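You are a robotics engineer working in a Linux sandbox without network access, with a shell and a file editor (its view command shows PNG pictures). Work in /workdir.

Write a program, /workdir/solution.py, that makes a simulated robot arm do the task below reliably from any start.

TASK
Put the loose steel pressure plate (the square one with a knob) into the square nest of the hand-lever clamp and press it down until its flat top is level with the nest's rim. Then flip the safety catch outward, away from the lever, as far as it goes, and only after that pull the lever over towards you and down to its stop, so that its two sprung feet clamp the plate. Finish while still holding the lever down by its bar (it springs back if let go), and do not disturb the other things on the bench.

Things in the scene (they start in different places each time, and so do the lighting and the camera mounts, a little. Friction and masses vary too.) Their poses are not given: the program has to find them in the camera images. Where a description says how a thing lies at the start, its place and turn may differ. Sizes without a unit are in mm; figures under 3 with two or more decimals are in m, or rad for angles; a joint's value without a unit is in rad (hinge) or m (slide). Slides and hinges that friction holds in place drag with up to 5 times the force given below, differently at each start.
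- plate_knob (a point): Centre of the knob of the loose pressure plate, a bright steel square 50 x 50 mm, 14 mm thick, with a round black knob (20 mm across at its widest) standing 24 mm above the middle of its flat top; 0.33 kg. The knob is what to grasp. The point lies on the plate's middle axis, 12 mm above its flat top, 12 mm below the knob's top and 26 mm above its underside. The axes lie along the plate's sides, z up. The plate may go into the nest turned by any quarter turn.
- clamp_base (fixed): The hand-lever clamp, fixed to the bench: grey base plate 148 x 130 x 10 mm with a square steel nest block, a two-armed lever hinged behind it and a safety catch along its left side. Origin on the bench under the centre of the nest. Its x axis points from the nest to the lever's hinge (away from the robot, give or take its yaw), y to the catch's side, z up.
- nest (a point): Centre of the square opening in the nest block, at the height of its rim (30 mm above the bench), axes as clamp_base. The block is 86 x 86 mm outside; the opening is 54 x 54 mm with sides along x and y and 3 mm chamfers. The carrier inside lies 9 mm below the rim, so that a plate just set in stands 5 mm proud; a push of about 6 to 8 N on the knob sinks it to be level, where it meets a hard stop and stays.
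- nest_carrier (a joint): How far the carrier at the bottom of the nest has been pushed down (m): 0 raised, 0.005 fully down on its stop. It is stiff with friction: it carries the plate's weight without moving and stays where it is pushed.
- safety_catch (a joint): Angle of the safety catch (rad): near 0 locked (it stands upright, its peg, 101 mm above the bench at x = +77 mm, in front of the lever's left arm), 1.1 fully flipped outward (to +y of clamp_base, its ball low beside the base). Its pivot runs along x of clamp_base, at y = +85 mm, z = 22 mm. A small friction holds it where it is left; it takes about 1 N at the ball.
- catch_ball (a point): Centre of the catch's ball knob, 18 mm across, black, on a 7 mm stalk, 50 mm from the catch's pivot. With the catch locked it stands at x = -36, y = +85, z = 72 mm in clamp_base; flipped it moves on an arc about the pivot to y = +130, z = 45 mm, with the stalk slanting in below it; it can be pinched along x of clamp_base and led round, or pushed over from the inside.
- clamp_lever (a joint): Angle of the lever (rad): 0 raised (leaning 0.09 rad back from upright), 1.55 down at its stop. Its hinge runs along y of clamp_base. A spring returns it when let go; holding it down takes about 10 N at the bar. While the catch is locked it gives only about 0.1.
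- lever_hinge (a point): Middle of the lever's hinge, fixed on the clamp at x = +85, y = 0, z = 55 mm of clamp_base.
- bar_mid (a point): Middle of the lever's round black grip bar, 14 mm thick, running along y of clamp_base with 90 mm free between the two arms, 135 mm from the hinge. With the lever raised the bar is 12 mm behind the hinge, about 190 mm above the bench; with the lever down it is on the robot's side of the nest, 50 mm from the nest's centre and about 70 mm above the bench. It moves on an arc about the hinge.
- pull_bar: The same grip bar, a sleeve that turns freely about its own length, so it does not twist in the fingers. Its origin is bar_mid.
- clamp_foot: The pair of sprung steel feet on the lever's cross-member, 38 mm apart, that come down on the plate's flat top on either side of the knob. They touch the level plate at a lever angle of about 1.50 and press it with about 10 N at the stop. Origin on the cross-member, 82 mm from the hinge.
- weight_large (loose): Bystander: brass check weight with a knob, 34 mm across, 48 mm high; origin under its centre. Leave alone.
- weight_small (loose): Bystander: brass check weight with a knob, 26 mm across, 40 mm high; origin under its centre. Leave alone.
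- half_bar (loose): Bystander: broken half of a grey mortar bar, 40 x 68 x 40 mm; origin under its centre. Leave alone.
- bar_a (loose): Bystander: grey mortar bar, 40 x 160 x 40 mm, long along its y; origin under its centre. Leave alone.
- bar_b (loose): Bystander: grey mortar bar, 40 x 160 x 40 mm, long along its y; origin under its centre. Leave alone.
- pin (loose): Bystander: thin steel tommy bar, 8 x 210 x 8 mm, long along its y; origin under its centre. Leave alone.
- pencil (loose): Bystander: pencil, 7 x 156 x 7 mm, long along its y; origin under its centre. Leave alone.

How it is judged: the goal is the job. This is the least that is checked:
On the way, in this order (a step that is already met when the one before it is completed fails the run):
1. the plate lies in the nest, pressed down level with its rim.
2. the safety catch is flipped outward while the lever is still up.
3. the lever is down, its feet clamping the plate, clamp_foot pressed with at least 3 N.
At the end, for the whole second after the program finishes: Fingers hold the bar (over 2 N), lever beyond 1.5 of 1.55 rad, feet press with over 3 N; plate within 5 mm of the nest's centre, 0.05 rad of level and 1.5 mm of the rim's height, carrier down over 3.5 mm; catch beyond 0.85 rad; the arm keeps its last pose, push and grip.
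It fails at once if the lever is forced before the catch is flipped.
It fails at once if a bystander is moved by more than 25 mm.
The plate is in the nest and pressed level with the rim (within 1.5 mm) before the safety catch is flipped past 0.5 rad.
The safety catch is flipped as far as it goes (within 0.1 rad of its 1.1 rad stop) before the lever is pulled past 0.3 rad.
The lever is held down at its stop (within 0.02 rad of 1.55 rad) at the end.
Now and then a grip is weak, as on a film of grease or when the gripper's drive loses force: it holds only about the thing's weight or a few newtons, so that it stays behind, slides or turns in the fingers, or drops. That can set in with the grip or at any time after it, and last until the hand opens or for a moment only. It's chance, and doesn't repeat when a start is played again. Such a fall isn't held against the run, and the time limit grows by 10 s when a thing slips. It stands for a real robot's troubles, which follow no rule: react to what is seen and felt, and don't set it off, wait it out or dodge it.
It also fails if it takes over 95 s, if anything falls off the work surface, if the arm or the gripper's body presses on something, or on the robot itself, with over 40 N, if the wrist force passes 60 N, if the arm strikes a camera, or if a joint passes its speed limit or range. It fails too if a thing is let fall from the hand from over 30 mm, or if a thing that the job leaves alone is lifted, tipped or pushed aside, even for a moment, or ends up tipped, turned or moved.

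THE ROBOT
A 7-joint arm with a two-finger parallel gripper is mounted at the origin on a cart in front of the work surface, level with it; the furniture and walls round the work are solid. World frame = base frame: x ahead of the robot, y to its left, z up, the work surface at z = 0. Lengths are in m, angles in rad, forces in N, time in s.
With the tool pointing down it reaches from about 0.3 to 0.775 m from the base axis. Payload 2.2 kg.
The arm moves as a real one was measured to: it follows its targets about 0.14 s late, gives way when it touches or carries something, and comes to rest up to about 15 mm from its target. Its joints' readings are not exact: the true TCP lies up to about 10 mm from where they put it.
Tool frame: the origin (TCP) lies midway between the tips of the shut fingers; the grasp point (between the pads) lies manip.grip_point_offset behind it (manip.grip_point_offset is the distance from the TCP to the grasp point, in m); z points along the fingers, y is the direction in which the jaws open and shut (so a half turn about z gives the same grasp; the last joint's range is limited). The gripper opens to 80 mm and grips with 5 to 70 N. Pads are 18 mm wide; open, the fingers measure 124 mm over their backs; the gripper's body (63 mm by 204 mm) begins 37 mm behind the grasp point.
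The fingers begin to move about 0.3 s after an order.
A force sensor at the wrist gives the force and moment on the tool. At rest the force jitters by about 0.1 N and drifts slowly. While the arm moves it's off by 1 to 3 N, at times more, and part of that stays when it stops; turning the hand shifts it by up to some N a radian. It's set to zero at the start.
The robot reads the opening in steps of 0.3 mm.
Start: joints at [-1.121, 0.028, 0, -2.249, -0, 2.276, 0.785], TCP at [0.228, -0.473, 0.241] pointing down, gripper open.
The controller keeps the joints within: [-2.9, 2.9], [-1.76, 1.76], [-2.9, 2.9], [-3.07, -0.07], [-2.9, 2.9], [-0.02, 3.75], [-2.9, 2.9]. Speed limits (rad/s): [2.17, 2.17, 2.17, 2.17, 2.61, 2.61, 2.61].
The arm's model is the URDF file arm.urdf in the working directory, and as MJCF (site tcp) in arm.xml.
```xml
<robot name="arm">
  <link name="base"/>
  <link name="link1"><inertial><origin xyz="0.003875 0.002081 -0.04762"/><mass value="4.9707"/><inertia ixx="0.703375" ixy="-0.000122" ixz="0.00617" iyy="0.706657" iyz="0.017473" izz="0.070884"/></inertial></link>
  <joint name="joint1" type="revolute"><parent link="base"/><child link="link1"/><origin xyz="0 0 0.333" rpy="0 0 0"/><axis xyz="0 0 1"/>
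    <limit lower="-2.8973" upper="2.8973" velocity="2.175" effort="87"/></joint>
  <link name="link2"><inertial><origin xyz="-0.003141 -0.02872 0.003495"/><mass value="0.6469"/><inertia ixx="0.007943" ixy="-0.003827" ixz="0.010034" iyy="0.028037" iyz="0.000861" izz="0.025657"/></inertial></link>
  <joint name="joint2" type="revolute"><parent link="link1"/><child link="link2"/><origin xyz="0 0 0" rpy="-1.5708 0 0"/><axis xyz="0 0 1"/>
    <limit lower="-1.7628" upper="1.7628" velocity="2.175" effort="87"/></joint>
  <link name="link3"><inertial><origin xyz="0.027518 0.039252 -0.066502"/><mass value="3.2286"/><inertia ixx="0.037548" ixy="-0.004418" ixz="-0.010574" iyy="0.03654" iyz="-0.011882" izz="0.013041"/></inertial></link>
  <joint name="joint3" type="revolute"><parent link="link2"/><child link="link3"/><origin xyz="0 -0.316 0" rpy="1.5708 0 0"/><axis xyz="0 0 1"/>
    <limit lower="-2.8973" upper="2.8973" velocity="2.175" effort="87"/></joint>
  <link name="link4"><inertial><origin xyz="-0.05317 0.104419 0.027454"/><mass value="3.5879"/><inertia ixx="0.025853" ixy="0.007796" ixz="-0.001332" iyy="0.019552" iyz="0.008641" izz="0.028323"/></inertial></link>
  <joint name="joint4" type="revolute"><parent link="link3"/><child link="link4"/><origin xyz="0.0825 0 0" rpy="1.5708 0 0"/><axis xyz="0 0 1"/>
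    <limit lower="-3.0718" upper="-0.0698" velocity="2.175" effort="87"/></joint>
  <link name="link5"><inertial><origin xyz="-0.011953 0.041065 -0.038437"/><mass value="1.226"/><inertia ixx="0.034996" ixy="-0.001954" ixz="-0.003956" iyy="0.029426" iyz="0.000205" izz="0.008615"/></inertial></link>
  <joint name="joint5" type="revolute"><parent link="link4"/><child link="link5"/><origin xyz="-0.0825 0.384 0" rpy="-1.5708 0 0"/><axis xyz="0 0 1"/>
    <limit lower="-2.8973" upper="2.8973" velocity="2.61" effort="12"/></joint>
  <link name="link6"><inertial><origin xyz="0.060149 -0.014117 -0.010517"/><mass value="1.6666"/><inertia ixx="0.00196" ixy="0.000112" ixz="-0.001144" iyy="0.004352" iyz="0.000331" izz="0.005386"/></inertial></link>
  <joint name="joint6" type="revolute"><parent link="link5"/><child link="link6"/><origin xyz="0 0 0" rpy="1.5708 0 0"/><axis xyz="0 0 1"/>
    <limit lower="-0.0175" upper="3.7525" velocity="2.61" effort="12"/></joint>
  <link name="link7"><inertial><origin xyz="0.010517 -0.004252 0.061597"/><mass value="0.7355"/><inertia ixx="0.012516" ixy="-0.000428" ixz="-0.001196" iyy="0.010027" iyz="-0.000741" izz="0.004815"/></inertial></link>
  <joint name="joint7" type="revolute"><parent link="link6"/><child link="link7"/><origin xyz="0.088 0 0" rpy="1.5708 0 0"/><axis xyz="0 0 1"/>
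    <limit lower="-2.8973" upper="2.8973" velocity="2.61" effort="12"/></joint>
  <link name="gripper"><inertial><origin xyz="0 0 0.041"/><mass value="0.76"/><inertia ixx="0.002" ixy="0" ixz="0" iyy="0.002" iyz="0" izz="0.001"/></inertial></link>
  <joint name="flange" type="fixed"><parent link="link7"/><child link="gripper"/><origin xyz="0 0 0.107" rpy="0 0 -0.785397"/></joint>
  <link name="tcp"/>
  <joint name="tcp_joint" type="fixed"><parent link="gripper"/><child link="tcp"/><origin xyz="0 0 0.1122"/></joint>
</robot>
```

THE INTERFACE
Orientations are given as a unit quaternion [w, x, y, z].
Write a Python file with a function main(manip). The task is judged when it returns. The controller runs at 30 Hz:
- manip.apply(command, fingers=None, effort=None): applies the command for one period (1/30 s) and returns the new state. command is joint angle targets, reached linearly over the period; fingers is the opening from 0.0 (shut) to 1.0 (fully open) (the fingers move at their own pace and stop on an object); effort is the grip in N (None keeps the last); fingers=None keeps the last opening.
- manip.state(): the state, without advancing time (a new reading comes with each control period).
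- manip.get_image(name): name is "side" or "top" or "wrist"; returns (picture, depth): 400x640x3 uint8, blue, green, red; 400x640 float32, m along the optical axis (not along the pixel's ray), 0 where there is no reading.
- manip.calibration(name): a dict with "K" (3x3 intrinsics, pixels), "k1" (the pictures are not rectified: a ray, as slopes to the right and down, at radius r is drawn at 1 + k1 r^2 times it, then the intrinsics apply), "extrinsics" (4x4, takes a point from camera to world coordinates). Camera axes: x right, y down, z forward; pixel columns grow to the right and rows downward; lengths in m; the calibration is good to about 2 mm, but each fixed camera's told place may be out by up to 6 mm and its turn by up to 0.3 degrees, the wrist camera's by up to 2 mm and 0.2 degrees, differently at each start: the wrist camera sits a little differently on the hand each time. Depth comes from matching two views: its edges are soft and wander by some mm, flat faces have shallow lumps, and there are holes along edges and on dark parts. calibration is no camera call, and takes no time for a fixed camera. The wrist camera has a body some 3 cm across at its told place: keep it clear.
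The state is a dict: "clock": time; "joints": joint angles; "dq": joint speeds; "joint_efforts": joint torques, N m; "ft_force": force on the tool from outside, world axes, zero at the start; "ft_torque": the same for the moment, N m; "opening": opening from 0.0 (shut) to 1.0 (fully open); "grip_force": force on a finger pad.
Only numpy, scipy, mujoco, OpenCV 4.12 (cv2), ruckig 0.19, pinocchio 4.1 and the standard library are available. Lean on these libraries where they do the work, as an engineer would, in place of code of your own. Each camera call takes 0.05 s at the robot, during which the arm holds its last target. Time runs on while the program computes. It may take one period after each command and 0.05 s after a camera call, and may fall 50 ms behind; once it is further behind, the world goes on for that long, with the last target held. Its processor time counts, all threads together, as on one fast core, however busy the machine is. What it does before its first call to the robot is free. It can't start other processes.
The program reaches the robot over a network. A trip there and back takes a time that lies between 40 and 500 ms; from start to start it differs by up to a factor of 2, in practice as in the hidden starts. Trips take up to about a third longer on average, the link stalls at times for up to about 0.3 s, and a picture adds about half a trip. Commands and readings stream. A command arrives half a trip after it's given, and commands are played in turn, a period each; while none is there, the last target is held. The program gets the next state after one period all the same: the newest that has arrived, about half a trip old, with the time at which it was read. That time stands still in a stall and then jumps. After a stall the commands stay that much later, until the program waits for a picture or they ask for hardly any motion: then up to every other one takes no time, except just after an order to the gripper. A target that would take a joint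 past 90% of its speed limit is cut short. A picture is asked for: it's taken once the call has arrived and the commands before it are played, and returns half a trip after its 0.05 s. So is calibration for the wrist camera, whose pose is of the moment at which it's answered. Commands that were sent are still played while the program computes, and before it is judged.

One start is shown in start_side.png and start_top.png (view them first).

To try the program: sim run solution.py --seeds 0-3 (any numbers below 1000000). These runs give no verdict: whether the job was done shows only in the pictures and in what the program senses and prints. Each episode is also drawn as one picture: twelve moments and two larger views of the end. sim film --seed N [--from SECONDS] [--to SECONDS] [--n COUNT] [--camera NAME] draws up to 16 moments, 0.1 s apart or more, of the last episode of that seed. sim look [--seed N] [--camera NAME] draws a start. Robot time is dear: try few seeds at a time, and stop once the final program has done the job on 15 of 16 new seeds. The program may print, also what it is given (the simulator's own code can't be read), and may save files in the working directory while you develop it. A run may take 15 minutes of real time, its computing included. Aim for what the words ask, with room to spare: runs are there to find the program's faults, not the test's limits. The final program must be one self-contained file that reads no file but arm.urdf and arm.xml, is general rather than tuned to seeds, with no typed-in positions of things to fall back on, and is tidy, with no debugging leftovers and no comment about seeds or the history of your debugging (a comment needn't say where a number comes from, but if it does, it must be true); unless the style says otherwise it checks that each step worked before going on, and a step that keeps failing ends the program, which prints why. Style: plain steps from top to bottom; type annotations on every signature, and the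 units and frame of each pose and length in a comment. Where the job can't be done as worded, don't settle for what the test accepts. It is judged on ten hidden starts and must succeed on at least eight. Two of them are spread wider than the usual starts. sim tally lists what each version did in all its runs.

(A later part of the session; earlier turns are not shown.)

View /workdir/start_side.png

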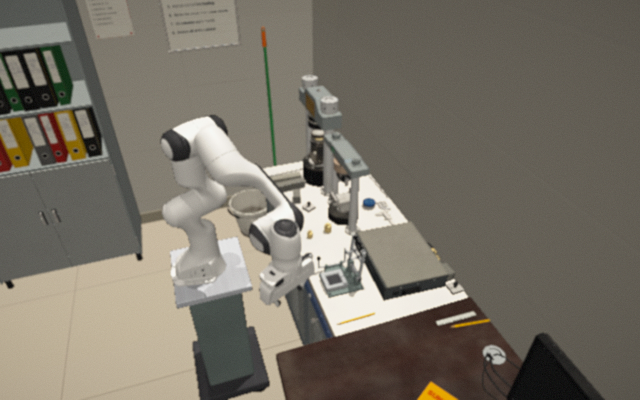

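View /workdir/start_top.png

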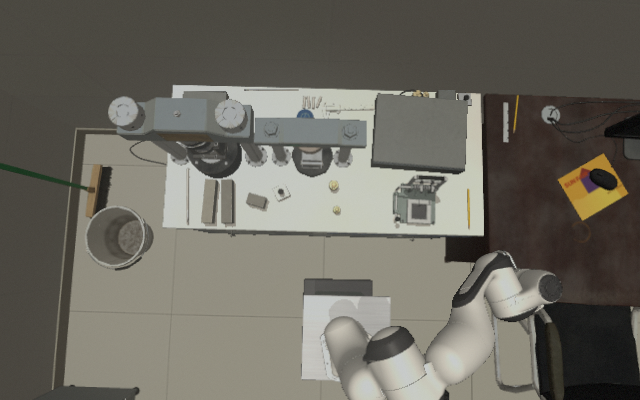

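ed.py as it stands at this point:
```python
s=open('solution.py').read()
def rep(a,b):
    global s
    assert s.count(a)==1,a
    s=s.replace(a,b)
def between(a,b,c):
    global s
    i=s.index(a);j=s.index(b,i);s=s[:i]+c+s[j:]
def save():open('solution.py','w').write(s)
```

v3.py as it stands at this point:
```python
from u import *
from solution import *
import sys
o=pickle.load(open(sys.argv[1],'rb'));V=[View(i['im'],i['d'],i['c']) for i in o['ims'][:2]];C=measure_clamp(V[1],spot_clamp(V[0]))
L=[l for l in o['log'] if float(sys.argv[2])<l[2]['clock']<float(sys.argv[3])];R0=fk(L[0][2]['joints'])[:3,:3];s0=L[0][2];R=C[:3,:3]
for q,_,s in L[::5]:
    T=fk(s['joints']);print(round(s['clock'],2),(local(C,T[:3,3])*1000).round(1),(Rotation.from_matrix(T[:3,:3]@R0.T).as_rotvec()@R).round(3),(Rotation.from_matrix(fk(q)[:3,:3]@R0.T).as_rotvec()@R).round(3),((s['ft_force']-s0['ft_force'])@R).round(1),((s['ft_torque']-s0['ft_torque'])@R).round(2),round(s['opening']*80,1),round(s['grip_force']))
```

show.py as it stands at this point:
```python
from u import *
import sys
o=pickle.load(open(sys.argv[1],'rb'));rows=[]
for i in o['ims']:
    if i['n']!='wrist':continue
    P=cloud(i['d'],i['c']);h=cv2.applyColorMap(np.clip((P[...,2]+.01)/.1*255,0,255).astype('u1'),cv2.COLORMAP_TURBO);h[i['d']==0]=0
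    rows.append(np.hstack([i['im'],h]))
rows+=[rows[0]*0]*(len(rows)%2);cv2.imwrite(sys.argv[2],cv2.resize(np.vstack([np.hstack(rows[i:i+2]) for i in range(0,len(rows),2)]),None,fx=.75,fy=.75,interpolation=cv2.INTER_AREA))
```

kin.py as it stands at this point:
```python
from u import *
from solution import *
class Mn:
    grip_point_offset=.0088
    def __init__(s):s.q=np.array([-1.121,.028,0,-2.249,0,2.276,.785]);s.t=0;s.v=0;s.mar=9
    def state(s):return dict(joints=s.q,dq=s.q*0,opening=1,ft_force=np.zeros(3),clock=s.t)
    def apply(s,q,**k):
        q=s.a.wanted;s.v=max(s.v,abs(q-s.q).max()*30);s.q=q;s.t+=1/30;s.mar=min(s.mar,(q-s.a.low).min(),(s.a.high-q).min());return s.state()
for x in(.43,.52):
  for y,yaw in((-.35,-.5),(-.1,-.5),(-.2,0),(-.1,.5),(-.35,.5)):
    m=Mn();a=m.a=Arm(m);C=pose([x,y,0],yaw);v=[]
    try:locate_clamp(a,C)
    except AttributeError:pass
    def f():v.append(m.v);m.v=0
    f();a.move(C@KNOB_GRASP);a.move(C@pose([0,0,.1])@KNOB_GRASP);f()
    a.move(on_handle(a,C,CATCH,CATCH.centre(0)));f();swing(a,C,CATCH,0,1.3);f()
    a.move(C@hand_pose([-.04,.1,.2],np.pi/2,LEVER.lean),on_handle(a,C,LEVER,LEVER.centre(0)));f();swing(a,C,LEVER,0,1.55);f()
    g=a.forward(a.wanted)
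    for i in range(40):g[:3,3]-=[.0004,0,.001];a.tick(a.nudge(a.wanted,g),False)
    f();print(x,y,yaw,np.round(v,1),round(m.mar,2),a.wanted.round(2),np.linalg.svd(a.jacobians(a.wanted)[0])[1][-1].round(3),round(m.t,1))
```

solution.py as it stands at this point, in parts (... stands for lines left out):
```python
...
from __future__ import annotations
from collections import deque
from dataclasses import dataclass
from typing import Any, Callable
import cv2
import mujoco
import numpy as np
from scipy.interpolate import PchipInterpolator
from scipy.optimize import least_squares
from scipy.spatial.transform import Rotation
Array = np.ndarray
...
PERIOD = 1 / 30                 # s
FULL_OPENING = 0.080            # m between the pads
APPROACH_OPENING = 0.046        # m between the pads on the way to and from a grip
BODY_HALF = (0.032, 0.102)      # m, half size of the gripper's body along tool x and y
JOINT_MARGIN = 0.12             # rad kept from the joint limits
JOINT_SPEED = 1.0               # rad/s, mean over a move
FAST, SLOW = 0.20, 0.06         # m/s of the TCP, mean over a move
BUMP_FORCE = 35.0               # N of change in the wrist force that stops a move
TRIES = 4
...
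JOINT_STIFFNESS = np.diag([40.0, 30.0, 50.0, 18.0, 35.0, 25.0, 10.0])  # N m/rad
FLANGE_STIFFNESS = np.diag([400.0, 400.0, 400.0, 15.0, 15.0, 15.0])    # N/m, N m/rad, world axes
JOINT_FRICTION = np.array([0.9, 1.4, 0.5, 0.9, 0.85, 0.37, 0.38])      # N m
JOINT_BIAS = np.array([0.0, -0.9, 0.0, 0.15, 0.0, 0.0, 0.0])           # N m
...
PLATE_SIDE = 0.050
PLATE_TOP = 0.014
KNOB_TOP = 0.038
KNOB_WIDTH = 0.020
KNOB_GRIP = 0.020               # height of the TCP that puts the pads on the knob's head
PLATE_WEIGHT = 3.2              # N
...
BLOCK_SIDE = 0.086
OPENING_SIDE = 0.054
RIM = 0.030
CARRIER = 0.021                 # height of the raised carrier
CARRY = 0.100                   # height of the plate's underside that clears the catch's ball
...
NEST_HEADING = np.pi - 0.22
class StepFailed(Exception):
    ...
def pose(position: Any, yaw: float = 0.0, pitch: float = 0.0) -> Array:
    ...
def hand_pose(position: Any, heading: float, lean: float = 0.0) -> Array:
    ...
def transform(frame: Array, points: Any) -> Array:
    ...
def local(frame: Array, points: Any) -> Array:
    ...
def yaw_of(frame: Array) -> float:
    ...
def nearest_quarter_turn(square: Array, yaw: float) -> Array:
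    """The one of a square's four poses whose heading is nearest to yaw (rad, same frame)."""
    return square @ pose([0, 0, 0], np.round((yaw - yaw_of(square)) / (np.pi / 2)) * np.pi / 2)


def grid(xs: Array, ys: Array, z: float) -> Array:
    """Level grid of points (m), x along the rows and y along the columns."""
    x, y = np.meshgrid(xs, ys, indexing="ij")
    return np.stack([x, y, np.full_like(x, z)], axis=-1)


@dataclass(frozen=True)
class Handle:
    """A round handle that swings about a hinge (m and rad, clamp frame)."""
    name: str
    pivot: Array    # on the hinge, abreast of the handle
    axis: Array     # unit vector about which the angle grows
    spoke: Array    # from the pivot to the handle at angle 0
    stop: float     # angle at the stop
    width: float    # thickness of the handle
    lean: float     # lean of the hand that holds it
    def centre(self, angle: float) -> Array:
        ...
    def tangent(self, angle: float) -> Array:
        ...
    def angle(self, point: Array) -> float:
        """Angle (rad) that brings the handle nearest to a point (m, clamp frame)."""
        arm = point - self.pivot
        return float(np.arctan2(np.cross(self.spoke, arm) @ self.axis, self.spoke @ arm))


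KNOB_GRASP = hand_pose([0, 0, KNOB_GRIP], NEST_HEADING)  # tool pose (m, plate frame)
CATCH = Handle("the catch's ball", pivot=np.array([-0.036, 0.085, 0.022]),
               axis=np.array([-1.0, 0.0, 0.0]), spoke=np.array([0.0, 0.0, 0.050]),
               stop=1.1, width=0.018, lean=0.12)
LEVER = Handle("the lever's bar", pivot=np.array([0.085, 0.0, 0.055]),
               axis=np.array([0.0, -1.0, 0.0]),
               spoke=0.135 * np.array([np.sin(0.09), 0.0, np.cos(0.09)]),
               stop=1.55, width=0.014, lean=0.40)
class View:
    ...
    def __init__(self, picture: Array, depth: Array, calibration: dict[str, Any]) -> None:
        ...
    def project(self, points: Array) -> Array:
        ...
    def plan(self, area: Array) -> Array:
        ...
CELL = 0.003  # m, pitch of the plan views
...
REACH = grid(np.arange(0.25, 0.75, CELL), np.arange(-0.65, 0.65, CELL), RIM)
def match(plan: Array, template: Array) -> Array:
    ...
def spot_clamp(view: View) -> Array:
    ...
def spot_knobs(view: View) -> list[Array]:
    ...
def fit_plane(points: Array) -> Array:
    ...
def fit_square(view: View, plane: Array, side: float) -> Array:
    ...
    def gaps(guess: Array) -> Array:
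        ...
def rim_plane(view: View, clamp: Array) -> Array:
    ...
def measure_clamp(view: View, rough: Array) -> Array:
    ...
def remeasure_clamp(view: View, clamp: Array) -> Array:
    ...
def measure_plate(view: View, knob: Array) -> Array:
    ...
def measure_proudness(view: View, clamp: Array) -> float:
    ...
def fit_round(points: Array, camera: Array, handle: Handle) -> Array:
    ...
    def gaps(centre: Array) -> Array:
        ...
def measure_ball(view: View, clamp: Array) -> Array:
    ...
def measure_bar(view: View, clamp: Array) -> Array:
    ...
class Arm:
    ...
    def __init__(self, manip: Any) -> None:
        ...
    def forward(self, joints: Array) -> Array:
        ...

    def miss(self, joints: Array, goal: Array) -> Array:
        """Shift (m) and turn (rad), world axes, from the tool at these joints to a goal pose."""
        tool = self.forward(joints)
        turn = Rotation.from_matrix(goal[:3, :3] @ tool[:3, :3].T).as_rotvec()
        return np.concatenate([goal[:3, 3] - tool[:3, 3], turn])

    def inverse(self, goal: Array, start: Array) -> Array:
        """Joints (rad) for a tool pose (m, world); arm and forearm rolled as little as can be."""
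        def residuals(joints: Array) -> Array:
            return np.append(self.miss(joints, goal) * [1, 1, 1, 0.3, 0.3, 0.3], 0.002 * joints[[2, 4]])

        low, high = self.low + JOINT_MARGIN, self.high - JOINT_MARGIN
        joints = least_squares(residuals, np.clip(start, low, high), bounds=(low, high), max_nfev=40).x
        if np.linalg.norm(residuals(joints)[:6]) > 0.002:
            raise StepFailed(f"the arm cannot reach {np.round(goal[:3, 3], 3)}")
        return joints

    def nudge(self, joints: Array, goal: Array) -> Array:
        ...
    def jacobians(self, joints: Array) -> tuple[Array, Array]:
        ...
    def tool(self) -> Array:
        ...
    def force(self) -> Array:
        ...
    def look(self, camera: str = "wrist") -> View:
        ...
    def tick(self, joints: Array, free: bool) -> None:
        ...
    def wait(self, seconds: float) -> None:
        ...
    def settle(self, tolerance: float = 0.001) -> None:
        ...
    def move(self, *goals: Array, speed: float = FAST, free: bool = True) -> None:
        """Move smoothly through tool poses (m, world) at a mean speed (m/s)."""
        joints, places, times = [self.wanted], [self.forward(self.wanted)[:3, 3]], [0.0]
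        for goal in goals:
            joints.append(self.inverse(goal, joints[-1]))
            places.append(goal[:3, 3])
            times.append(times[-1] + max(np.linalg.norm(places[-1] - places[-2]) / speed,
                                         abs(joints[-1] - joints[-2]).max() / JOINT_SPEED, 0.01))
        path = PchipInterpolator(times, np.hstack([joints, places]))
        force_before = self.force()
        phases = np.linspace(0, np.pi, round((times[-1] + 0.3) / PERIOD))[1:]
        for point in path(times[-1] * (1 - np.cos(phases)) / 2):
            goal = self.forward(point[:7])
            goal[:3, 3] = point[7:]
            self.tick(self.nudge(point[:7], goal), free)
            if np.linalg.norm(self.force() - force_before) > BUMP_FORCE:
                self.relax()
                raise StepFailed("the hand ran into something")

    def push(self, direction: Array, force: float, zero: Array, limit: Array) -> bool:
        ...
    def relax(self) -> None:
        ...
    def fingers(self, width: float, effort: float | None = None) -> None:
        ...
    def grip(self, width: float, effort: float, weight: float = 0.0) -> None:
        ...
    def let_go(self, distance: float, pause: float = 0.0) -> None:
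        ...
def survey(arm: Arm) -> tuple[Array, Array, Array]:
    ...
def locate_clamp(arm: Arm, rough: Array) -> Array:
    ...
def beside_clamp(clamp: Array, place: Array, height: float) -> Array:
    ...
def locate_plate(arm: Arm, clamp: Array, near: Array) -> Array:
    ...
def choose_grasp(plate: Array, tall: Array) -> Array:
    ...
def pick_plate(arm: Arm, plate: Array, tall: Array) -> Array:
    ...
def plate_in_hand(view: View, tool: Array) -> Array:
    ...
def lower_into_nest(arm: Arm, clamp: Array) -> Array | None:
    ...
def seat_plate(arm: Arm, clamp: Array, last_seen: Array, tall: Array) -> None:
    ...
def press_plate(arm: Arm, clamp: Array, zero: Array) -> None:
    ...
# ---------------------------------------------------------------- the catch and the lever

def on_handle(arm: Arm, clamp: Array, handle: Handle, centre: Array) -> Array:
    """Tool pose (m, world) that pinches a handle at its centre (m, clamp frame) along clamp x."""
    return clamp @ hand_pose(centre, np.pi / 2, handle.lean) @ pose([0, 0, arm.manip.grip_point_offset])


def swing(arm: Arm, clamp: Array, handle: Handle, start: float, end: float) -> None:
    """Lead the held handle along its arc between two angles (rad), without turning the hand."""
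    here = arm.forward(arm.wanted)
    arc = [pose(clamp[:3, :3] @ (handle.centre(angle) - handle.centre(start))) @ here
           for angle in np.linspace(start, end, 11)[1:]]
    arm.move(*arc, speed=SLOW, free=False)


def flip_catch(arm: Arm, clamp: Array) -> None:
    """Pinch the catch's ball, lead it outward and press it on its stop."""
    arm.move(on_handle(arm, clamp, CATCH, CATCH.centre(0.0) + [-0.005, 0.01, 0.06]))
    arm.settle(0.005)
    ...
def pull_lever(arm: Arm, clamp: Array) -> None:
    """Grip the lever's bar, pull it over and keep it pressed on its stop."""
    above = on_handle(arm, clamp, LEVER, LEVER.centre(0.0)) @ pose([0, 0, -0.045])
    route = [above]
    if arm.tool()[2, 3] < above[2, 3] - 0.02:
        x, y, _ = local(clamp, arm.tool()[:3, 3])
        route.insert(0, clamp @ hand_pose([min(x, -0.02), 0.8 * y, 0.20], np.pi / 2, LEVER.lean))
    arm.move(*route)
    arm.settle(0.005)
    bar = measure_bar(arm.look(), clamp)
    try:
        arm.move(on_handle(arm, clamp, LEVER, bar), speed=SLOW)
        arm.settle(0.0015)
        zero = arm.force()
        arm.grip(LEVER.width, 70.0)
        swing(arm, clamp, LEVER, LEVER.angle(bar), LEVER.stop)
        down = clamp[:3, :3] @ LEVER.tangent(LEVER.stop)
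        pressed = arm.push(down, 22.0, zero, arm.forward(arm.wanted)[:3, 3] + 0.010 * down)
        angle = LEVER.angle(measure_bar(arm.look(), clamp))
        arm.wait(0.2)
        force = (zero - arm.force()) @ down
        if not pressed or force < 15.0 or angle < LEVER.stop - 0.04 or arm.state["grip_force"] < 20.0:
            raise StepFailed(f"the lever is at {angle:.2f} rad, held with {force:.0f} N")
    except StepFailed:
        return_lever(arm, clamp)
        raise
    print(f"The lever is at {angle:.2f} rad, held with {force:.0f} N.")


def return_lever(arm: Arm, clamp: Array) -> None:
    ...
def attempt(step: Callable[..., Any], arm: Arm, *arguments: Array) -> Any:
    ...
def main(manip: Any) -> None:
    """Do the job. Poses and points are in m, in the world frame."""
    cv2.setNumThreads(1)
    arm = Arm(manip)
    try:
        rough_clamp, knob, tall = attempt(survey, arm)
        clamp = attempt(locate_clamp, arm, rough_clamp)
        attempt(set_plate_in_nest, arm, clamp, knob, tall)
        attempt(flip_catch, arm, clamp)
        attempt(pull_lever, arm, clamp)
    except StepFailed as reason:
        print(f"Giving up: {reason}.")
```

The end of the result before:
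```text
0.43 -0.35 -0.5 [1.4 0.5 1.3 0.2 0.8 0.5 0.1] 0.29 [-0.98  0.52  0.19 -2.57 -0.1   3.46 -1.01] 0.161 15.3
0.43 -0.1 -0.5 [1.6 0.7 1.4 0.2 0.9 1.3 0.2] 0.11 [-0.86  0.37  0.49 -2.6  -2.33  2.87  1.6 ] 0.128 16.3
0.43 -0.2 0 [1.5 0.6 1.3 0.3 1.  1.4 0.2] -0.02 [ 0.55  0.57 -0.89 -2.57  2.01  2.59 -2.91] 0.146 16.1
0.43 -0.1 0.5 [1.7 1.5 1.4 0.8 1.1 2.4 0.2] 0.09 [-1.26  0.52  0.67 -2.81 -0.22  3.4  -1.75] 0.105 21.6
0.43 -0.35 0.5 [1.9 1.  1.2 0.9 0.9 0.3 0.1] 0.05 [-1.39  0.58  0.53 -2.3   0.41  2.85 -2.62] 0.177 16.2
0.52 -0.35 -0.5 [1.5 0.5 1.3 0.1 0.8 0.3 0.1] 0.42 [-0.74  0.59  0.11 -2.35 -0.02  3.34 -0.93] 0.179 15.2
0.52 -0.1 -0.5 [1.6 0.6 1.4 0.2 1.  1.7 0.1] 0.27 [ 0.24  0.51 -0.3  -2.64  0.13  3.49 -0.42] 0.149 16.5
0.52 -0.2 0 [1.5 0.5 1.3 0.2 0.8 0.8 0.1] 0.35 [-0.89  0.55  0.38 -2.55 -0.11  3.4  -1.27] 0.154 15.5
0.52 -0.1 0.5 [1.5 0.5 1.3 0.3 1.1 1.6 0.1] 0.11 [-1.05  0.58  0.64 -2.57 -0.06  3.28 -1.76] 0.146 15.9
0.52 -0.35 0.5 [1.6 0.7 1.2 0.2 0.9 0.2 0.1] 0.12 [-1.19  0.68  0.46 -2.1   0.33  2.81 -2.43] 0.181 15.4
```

```bash
cd /workdir; python - <<'E'
from ed import *
between('    def inverse(','        low, high = self.low + JOINT_M','''    def inverse(self, goal: Array, start: Array, unroll: bool) -> Array:
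        """Joints (rad) for a tool pose (m, world).

        Of the many, it takes those nearest to start or, with unroll, those that roll the
        upper arm and the forearm least.
        """
        def residuals(joints: Array) -> Array:
            posture = joints[[2, 4]] if unroll else joints - start
            return np.append(self.miss(joints, goal) * [1, 1, 1, 0.3, 0.3, 0.3], 0.002 * posture)

''')
rep('self.inverse(goal, joints[-1])','self.inverse(goal, joints[-1], unroll=free)')
rep('''at a mean speed (m/s)."""''','''at a mean speed (m/s), freely or in contact."""''')
rep('''    lean: float     # lean of the hand that holds it''','''    leans: tuple[float, float]  # lean of the hand that holds it, at angle 0 and at the stop''')
rep('lean=0.12)','leans=(0.10, 0.10))');rep('lean=0.40)','leans=(0.45, 0.0))')
rep('np.pi / 2, LEVER.lean))','np.pi / 2))')
rep('''CATCH = Handle(''','''# Leaning lifts the gripper's body clear of the catch's peg, and of what stands behind the lever.
CATCH = Handle(''')
rep('''    return clamp @ hand_pose(centre, np.pi / 2, handle.lean) @''','''    lean = np.interp(handle.angle(centre), [0, handle.stop], handle.leans)
    return clamp @ hand_pose(centre, np.pi / 2, lean) @''')
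between('def swing(','    arm.move(*arc','''def swing(arm: Arm, clamp: Array, handle: Handle, start: float, end: float) -> None:
    """Lead the held handle of the clamp (pose, world) along its arc between two angles (rad)."""
    ideal = on_handle(arm, clamp, handle, handle.centre(start))
    offset = pose(arm.forward(arm.wanted)[:3, 3] - ideal[:3, 3])  # m, world
    arc = [offset @ on_handle(arm, clamp, handle, handle.centre(angle))
           for angle in np.linspace(start, end, 11)[1:]]
''')
rep('attempt(set_plate_in_nest','attempt(seat_plate')
save()
E
sed -i 's/,LEVER.lean)/)/' kin.py; python kin.py
cat > go <<'E'
cat solution.py $2 dbg.py rec.py > t.py; sim run t.py --seeds $1 > out.txt; python - <<'P'
import re,os
s=None
for l in open('out.txt'):
    m=re.match(r'seed (\d+):',l)
    if m:s=m[1]
    m=re.search(r'log (d/r_\d+)',l)
    if m:
        for e in('pkl','txt'):os.rename(f'{m[1]}.{e}',f'd/s{s}.{e}')
    else:print(re.sub(r'\(forces.*limit\)','',l),end='')
P
E
sh go 2-5; cat d/s2.txt
```

```text
0.43 -0.35 -0.5 [1.4 0.5 1.3 0.2 0.9 0.2 0.1] 0.57 [-0.76  0.45  0.03 -2.39 -0.05  2.84 -0.97] 0.225 15.3
0.43 -0.1 -0.5 [1.6 0.7 1.4 0.2 1.  0.3 0.1] 0.11 [-0.13  0.28 -0.04 -2.75  0.11  3.03 -0.57] 0.149 16.3
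0.43 -0.2 0 [1.5 0.6 1.3 0.2 1.2 0.3 0.1] 0.31 [-0.56  0.33  0.04 -2.64 -0.08  2.97 -1.23] 0.184 15.5
0.43 -0.1 0.5 [1.7 1.5 1.4 0.6 1.8 0.3 0.1] 0.11 [-0.26  0.3  -0.04 -2.71  0.1   3.01 -1.68] 0.161 19.3
0.43 -0.35 0.5 [1.9 1.  1.3 0.2 1.  0.2 0.1] 0.05 [-0.74  0.5  -0.04 -2.27  0.05  2.78 -2.11] 0.217 16.0
0.52 -0.35 -0.5 [1.5 0.5 1.3 0.1 0.8 0.2 0.1] 0.67 [-0.63  0.57  0.01 -2.14 -0.01  2.71 -0.89] 0.206 15.3
0.52 -0.1 -0.5 [1.6 0.6 1.3 0.2 0.9 0.2 0.1] 0.31 [-0.09  0.41 -0.06 -2.47  0.09  2.88 -0.52] 0.218 16.5
0.52 -0.2 0 [1.5 0.5 1.3 0.2 0.9 0.2 0.1] 0.39 [-0.48  0.46  0.05 -2.38 -0.08  2.83 -1.14] 0.224 15.5
0.52 -0.1 0.5 [1.5 0.5 1.3 0.2 1.1 0.3 0.1] 0.11 [-0.3   0.42  0.03 -2.44 -0.04  2.86 -1.51] 0.227 15.6
0.52 -0.35 0.5 [1.6 0.7 1.3 0.2 0.9 0.2 0.1] 0.12 [-0.69  0.63  0.01 -2.03 -0.01  2.65 -1.96] 0.196 15.4
seed 2: ran (46.36 s, 0.06 s of it while the program computed)
  peaks : {'wrist_N': 22.0, 'joint_speed': 0.56}
  printed:
    The plate is 0.2 mm above the rim.
    The catch is at 1.11 rad.
    The lever is at 1.57 rad, held with 21 N.
seed 3: ran (44.21 s, 0.12 s of it while the program computed)
  peaks : {'wrist_N': 20.66, 'joint_speed': 0.56}
  printed:
    The plate is 0.2 mm above the rim.
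    The catch is at 1.12 rad.
    The lever is at 1.57 rad, held with 21 N.
seed 4: ran (42.31 s, 0.12 s of it while the program computed)
  peaks : {'wrist_N': 23.23, 'joint_speed': 0.56}
  printed:
    The plate is 0.2 mm above the rim.
    The catch is at 1.11 rad.
    The lever is at 1.56 rad, held with 22 N.
seed 5: ran (55.65 s, 0.12 s of it while the program computed)
  peaks : {'wrist_N': 20.63, 'joint_speed': 0.57}
  printed:
    13.6 s, seat plate: it slipped out of the fingers.
    The plate is 0.1 mm above the rim.
    The catch is at 1.12 rad.
    The lever is at 1.56 rad, held with 20 N.
seed 2 drawn, picture: /workdir/pics/film_13_2.png
seed 3 drawn, picture: /workdir/pics/film_13_3.png
seed 4 drawn, picture: /workdir/pics/film_13_4.png
seed 5 drawn, picture: /workdir/pics/film_13_5.png
4 run
  0.2-  3.6 move    [ 467.4 -244.1  143.3] miss [ 3.8 -1.6 -3.3 -0.3  0.2 42. ] F [-3.9  0.1 -0.4] open 79.9 grip 0 None
  3.6-  4.0 settle  [ 471.7 -244.8  139.1] miss [-0.4 -1.   0.9 -0.4 -0.1  2.1] F [-3.9  0.5  0.3] open 79.9 grip 0 None
   measure_clamp (array([ 0.4811, -0.2508,  0.0064]), array([-0.0143,  0.0074,  0.9999]), -0.229)
  4.2-  6.4 move    [514.3 185.8 182.8] miss [ 7.8 19.  -2.8 -4.5  7.6 22.3] F [-3.6  0.7 -0.1] open 45.9 grip 0 None
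  6.4-  6.9 settle  [523.2 203.9 178.3] miss [-1.1  1.   1.7  1.3 -0.3  1.7] F [-3.3 -0.6  0.1] open 45.9 grip 0 None
   measure_plate (array([0.5243, 0.2045, 0.0075]), array([-0.0158, -0.005 ,  0.9999]), 1.005)
  6.9-  8.2 move    [522.2 202.8  91.7] miss [  0.9   1.3  -9.2   2.9  -1.2 -96.3] F [-4.   0.4 -0.1] open 45.9 grip 0 None
  8.2-  8.6 settle  [523.7 203.4  81.2] miss [-0.6  0.7  1.2  1.  -0.  -3.7] F [-3.9  0.9  0. ] open 45.9 grip 0 None
   measure_plate (array([0.5239, 0.2042, 0.0072]), array([-0.0227, -0.002 ,  0.9997]), 0.989)
  8.6- 10.1 move    [523.2 202.8  32.5] miss [ 0.2  1.3 -5.3 -1.4 -2.4 -1.1] F [-3.9  1.1  0.3] open 45.9 grip 0 None
 10.1- 10.5 settle  [524.1 203.4  27.5] miss [-0.6  0.7 -0.3 -1.4 -2.1  0.5] F [-4.   1.2 -0.3] open 45.9 grip 0 None
 10.5- 11.4 grip    [524.  203.6  27.5] miss [-0.6  0.5 -0.3 -1.3 -1.6  0.4] F [-4.1  1.  -0.6] open 18.0 grip 60 None
 11.4- 12.1 move    [529.1 205.6 102.4] miss [-5.6 -1.4 21.1 -0.3 -1.3  0.1] F [-3.6  1.8 -2.4] open 18.0 grip 60 None
 12.1- 14.6 move    [ 478.1 -242.2  127.4] miss [ 1.4 -7.7 -1.   4.4 -1.3 -1.5] F [-4.2 -0.  -3. ] open 18.0 grip 60 None
 14.6- 15.6 move    [ 479.3 -246.5   73.6] miss [ 0.9 -3.9 -7.2  0.8 -1.9 -2.4] F [-4.5  0.5 -3.5] open 18.0 grip 60 None
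 15.6- 15.9 settle  [ 481.3 -248.3   64.7] miss [-1.  -2.1  1.7  0.4 -2.2 -0.8] F [-3.9  0.7 -2.9] open 18.0 grip 60 None
   measure_plate (array([ 0.4809, -0.2482,  0.0441]), array([-0.0065,  0.0078,  0.9999]), 1.35)
   plate_in_hand (array([ 0.0006, -0.0001,  0.0205]), array([ 0.0054,  0.0012, -1.    ]), 2.915)
 15.9- 16.8 move    [ 481.8 -250.3   63.5] miss [-0.6 -0.5 -3.4  0.9 -3.3 -7.2] F [-4.3  0.1 -3. ] open 18.0 grip 60 None
 16.8- 17.0 settle  [ 481.4 -250.6   60.7] miss [-0.2 -0.2 -0.5  0.9 -2.4 -3.9] F [-4.1  0.6 -3.2] open 18.0 grip 60 None
 17.0- 17.8 move    [ 480.6 -250.3   51.8] miss [ 0.6 -0.4 -3.7  0.8 -1.3 -3. ] F [-3.9  0.7 -3.2] open 18.0 grip 60 None
 17.8- 19.8 push    [ 482.6 -251.4   48.3] miss [ -3.8   2.2 -12.7   5.    6.7  -2.9] F [-5.4  1.4  4.3] open 18.0 grip 60 True
 19.8- 21.1 push    [ 482.8 -251.4   43. ] miss [ -9.5   5.1 -26.2  11.1  18.4  -2.7] F [-8.7  2.9 20. ] open 18.0 grip 60 True
   measure_proudness 2.611651359603123e-05
 21.1- 21.8 relax   [ 482.9 -251.5   43.2] miss [-0.1  0.1 -0.2  3.4  6.6 -0. ] F [-7.2  2.2 11.2] open 18.0 grip 60 None
 22.3- 23.0 move    [ 484.5 -252.3  100.5] miss [-5.1  2.4 22.3 -1.8 -3.2 -0.3] F [-4.4  0.3  0.3] open 45.9 grip 0 None
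 23.0- 23.7 settle  [ 478.3 -249.1  122. ] miss [ 1.2 -0.8  0.8 -0.9 -1.7 -0.3] F [-3.9  0.7  0.1] open 45.9 grip 0 None
   measure_proudness 0.0001982681553793487
 23.7- 25.7 move    [ 463.1 -153.4  126.8] miss [ -1.2   5.2   1.8   8.   -8.2 -71.2] F [-2.9  2.9  0.1] open 45.9 grip 0 None
 25.7- 26.1 settle  [ 461.1 -149.2  127.7] miss [ 0.8  1.   1.   0.1 -2.6 -2.4] F [-2.8  2.6 -0. ] open 45.9 grip 0 None
   measure_ball [-0.0341  0.088   0.0722]
 26.1- 27.6 move    [ 466.8 -156.3   74. ] miss [ 1.  -0.7 -5.  -0.6 -0.9  1.6] F [-2.8  2.4 -0.5] open 45.9 grip 0 None
 27.6- 27.8 settle  [ 468.3 -156.7   68.4] miss [-0.5 -0.3  0.6 -1.2 -2.2  1.6] F [-2.6  2.5 -0.2] open 45.9 grip 0 None
 27.8- 28.6 grip    [ 466.8 -156.4   68. ] miss [ 1.  -0.6  1.  -1.6 -3.3  2. ] F [ 0.   1.9 -5.6] open 16.6 grip 30 None
 28.6- 29.8 move    [ 474.8 -125.4   54.6] miss [  2.9   8.6 -13.    0.7   1.6   3.7] F [-6.6  1.1  6. ] open 16.6 grip 30 None
 29.8- 31.8 push    [ 477.8 -113.9   39.4] miss [ -4.    9.2 -12.    3.9  15.2   3.7] F [-7.   0.4 10.6] open 16.6 grip 30 True
 31.8- 32.2 relax   [ 477.9 -113.9   39.5] miss [-0.1  0.  -0.   0.4  0.3  0.4] F [-7.7  1.5 10.5] open 16.6 grip 30 None
 32.8- 33.3 move    [ 478.6 -114.2   54.5] miss [-7.1  2.  34.5 -1.1 -6.2  0.8] F [-2.6  2.7 -0.9] open 45.9 grip 0 None
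 33.3- 34.0 settle  [ 470.7 -112.2   88.9] miss [ 0.8  0.1  0.1 -0.5 -1.2  1.3] F [-2.7  2.9 -0.2] open 45.9 grip 0 None
   measure_ball [-0.0338  0.131   0.0449]
 34.0- 36.0 move    [ 532.5 -244.3  231.9] miss [ 24.7 -23.3  -2.2 -38.5 -78.5 -18.1] F [-3.4  2.1 -0.8] open 45.9 grip 0 None
 36.0- 36.4 settle  [ 557.  -268.2  225.5] miss [ 0.2  0.6  4.3 -1.2 -4.  -0.2] F [-3.1  3.2 -1. ] open 45.9 grip 0 None
   measure_bar [0.0979 0.     0.1908]
 36.4- 37.6 move    [ 572.3 -270.5  197.1] miss [ 5.2 -2.  -6.2  1.7 -2.6 -0.5] F [-2.8  2.5 -0.5] open 45.9 grip 0 None
 37.6- 37.9 settle  [ 577.5 -272.9  189.5] miss [ 0.1  0.4  1.4 -1.9 -0.7  0.3] F [-3.   2.8 -0.2] open 45.9 grip 0 None
 37.9- 38.9 grip    [ 576.5 -272.5  189.2] miss [ 1.  -0.   1.7 -3.1 -2.4  1.2] F [-3.2  3.  -1.4] open 13.0 grip 70 None
 38.9- 42.7 move    [ 433.1 -237.2   74. ] miss [-0.6 -2.  -5.7 -1.4 10.6  1.9] F [-4.4  4.8  2.3] open 13.0 grip 70 None
 42.7- 44.5 push    [ 431.9 -236.8   64.4] miss [-13.5   6.3 -23.2  13.2  28.6   2.2] F [-6.   5.2 20.9] open 13.0 grip 70 True
   measure_bar [-0.0499  0.      0.0673]
```

```bash
cd /workdir; sed -n 10,32p d/s5.txt; python v3.py d/s5.pkl 9.5 13; python show.py d/s5.pkl a.png
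```

View /workdir/a.png

```text
  8.8- 10.2 move    [447.7 205.9  30. ] miss [ 0.6 -0.  -6.3  4.1  1.3 -4.3] F [ 4.5 -1.7 -0.2] open 45.9 grip 0 None
 10.2- 10.5 settle  [448.7 206.1  24.2] miss [-0.4 -0.2 -0.5  3.3 -0.5 -2.4] F [ 4.5 -1.5 -0.3] open 45.9 grip 0 None
 10.5- 11.3 grip    [448.7 206.2  24.2] miss [-0.4 -0.3 -0.5  2.5 -0.3 -1.9] F [ 4.6 -1.6 -0.4] open 18.0 grip 60 None
 11.3- 11.8 move    [453.3 208.7  50.6] miss [-5.  -2.9 44.7  0.2  1.7 -1.1] F [ 4.1 -2.1 -0.9] open 5.7 grip 0 None
 12.2- 12.6 relax   [448.4 206.4  98. ] miss [ 1.   0.5  4.7  1.3 -2.9  0. ] F [ 4.5 -1.8 -0.1] open 0.3 grip 0 None
 13.2- 13.6 move    [448.7 206.3 119.2] miss [ 0.  -0.1 23.5  2.8 -6.   0.1] F [ 4.1 -1.4 -0.9] open 45.9 grip 0 None
 13.7- 14.7 move    [450.4 207.3 181.2] miss [   2.9    1.4   -1.2   -3.6    6.5 -164.2] F [ 5.  -3.   0.2] open 45.9 grip 0 None
 14.7- 15.2 settle  [452.8 207.9 180.8] miss [ 0.5  0.8 -0.8 -1.2  1.2 -6.8] F [ 4.6 -3.7 -0.1] open 45.9 grip 0 None
   measure_plate (array([0.4499, 0.2074, 0.004 ]), array([-0.0163, -0.0074,  0.9998]), 0.858)
 15.2- 16.4 move    [448.2 205.5  93.5] miss [  0.5   1.4 -14.6  -2.5  -0.8  96.6] F [ 4.5 -2.7 -0.6] open 45.9 grip 0 None
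 16.4- 17.0 settle  [449.5 207.   79.2] miss [-0.8 -0.2 -0.3 -1.1  0.3 -0.7] F [ 4.4 -1.7  0.1] open 45.9 grip 0 None
   measure_plate (array([0.4488, 0.2065, 0.0037]), array([-0.0148, -0.0073,  0.9999]), 0.859)
 17.0- 18.5 move    [447.7 206.3  29.8] miss [ 0.8 -0.  -6.1 -0.4 -0.5 -0.1] F [ 4.6 -1.7 -0.1] open 45.9 grip 0 None
 18.5- 18.7 settle  [448.6 206.7  24.5] miss [-0.2 -0.4 -0.8  0.1 -1.7 -0.1] F [ 4.3 -1.6 -0.3] open 45.9 grip 0 None
 18.7- 19.5 grip    [448.9 206.7  24.5] miss [-0.4 -0.4 -0.8 -0.  -1.2  0.1] F [ 4.6 -1.9 -0.5] open 18.0 grip 60 None
 19.5- 20.3 move    [453.9 208.8  99.6] miss [-5.4 -2.5 22.2  1.3 -3.3  0.2] F [ 4.3 -1.6 -3.4] open 18.0 grip 60 None
 20.3- 22.0 move    [467.4 -68.8 125.3] miss [  2.5 -10.4  -1.8   1.4   1.   33.1] F [ 4.2 -6.2 -3.1] open 18.0 grip 60 None
 22.0- 22.9 move    [468.4 -77.7  73.6] miss [  2.3  -1.7 -10.1   1.   -0.6  -4.7] F [ 3.9 -4.7 -3.7] open 18.0 grip 60 None
 22.9- 23.3 settle  [471.  -78.2  62.6] miss [-0.3 -1.3  0.9  0.6 -3.3 -4.7] F [ 4.2 -4.9 -3.2] open 18.0 grip 60 None
   measure_plate (array([ 0.4712, -0.0775,  0.0424]), array([-0.0156,  0.0034,  0.9999]), 1.456)
   plate_in_hand (array([ 0.0002, -0.0007,  0.0202]), array([-0.0034, -0.0013, -1.    ]), 2.928)
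 23.3- 24.1 move    [471.5 -78.5  61.6] miss [-0.3 -1.6 -4.4  0.6 -0.3 -4.8] F [ 4.3 -5.2 -3.5] open 18.0 grip 60 None
 24.1- 25.6 settle  [470.9 -79.6  58.3] miss [ 0.2 -0.5 -1.1  0.6 -0.4 -2.4] F [ 4.4 -4.8 -3.5] open 18.0 grip 60 None
9.52 [-53.  281.5  72.7] [0. 0. 0.] [0.013 0.004 0.   ] [0. 0. 0.] [0. 0. 0.] 45.9 0
9.68 [-54.3 281.4  63.2] [ 0.    -0.     0.001] [0.016 0.005 0.005] [ 0.1 -0.1  0.3] [0.01 0.   0.  ] 45.9 0
9.85 [-55.7 281.1  50.9] [0.    0.001 0.001] [0.018 0.007 0.004] [-0.  -0.   0.1] [-0.01  0.01  0.  ] 45.9 0
10.01 [-56.1 281.1  39.7] [0.001 0.003 0.001] [0.019 0.008 0.002] [-0.   0.2 -0.2] [-0. -0.  0.] 45.9 0
10.18 [-55.8 281.   29.5] [ 0.002  0.004 -0.001] [0.02  0.008 0.   ] [ 0.3  0.4 -0.2] [-0. -0. -0.] 45.9 0
10.35 [-55.3 281.   23.5] [ 0.002  0.006 -0.002] [ 0.02   0.008 -0.001] [-0.2  0.3 -0.4] [-0.01 -0.01  0.  ] 45.9 0
10.51 [-54.8 281.3  22.1] [ 0.003  0.007 -0.003] [ 0.02   0.007 -0.001] [-0.2  0.1 -0.5] [-0.    0.01  0.02] 45.9 0
10.68 [-54.8 281.4  22.1] [ 0.003  0.006 -0.003] [ 0.02   0.007 -0.001] [-0.1  0.3 -0.4] [-0. -0.  0.] 45.9 0
10.85 [-54.8 281.4  22.1] [ 0.003  0.007 -0.003] [ 0.02   0.007 -0.001] [ 0.1  0.3 -0.2] [-0.   -0.01  0.01] 45.9 0
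11.02 [-54.8 281.4  22.1] [ 0.003  0.007 -0.003] [ 0.02   0.007 -0.001] [-0.2  0.1 -0.4] [-0.   -0.01  0.  ] 35.3 0
11.18 [-54.8 281.4  22.1] [ 0.003  0.006 -0.003] [ 0.02   0.007 -0.001] [-0.   0.2 -0.6] [-0.01  0.05 -0.03] 19.0 33
11.35 [-54.8 281.4  22.1] [ 0.003  0.007 -0.003] [ 0.024 -0.001 -0.001] [ 0.2  0.2 -0.6] [-0.01 -0.03  0.  ] 18.0 60
11.52 [-54.6 281.6  22.6] [ 0.004  0.006 -0.003] [ 0.019  0.009 -0.001] [-0.5  0.1 -2.1] [-0.04  0.08  0.  ] 19.0 15
11.68 [-53.3 282.5  30.3] [ 0.004  0.007 -0.004] [0.018 0.007 0.001] [-0.3 -0.1 -2.5] [ 0.03  0.08 -0.  ] 19.0 15
11.85 [-49.2 284.8  56.6] [ 0.006  0.004 -0.004] [0.013 0.012 0.002] [ 0.3 -0.2 -0.3] [-0.   -0.02 -0.01] 2.3 0
12.02 [-48.2 284.9  89.6] [ 0.007  0.004 -0.005] [ 0.012  0.012 -0.   ] [ 0.5 -0.1  1.4] [ 0.   -0.03 -0.  ] 0.3 0
12.18 [-52.2 282.4 100.9] [ 0.008  0.002 -0.004] [ 0.014  0.004 -0.001] [ 0.2 -0.2  0.8] [-0.01  0.01 -0.01] 0.3 0
12.34 [-54.8 280.9  97.6] [ 0.006  0.005 -0.004] [ 0.014  0.004 -0.001] [-0.4 -0.  -0.3] [-0.04  0.03 -0.01] 0.3 0
12.52 [-54.9 280.9  95.1] [ 0.005  0.006 -0.005] [ 0.009  0.008 -0.002] [-0.1 -0.  -0.8] [-0.02 -0.   -0.  ] 0.3 0
12.68 [-53.5 281.6  96.8] [ 0.006  0.005 -0.005] [ 0.008  0.005 -0.003] [-0.  -0.3 -0.5] [-0.02 -0.01 -0.01] 0.3 0
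12.85 [-52.9 282.   99.8] [ 0.007  0.003 -0.004] [ 0.01   0.002 -0.003] [ 0.   0.1 -0.1] [-0.01 -0.    0.  ] 0.3 0
```

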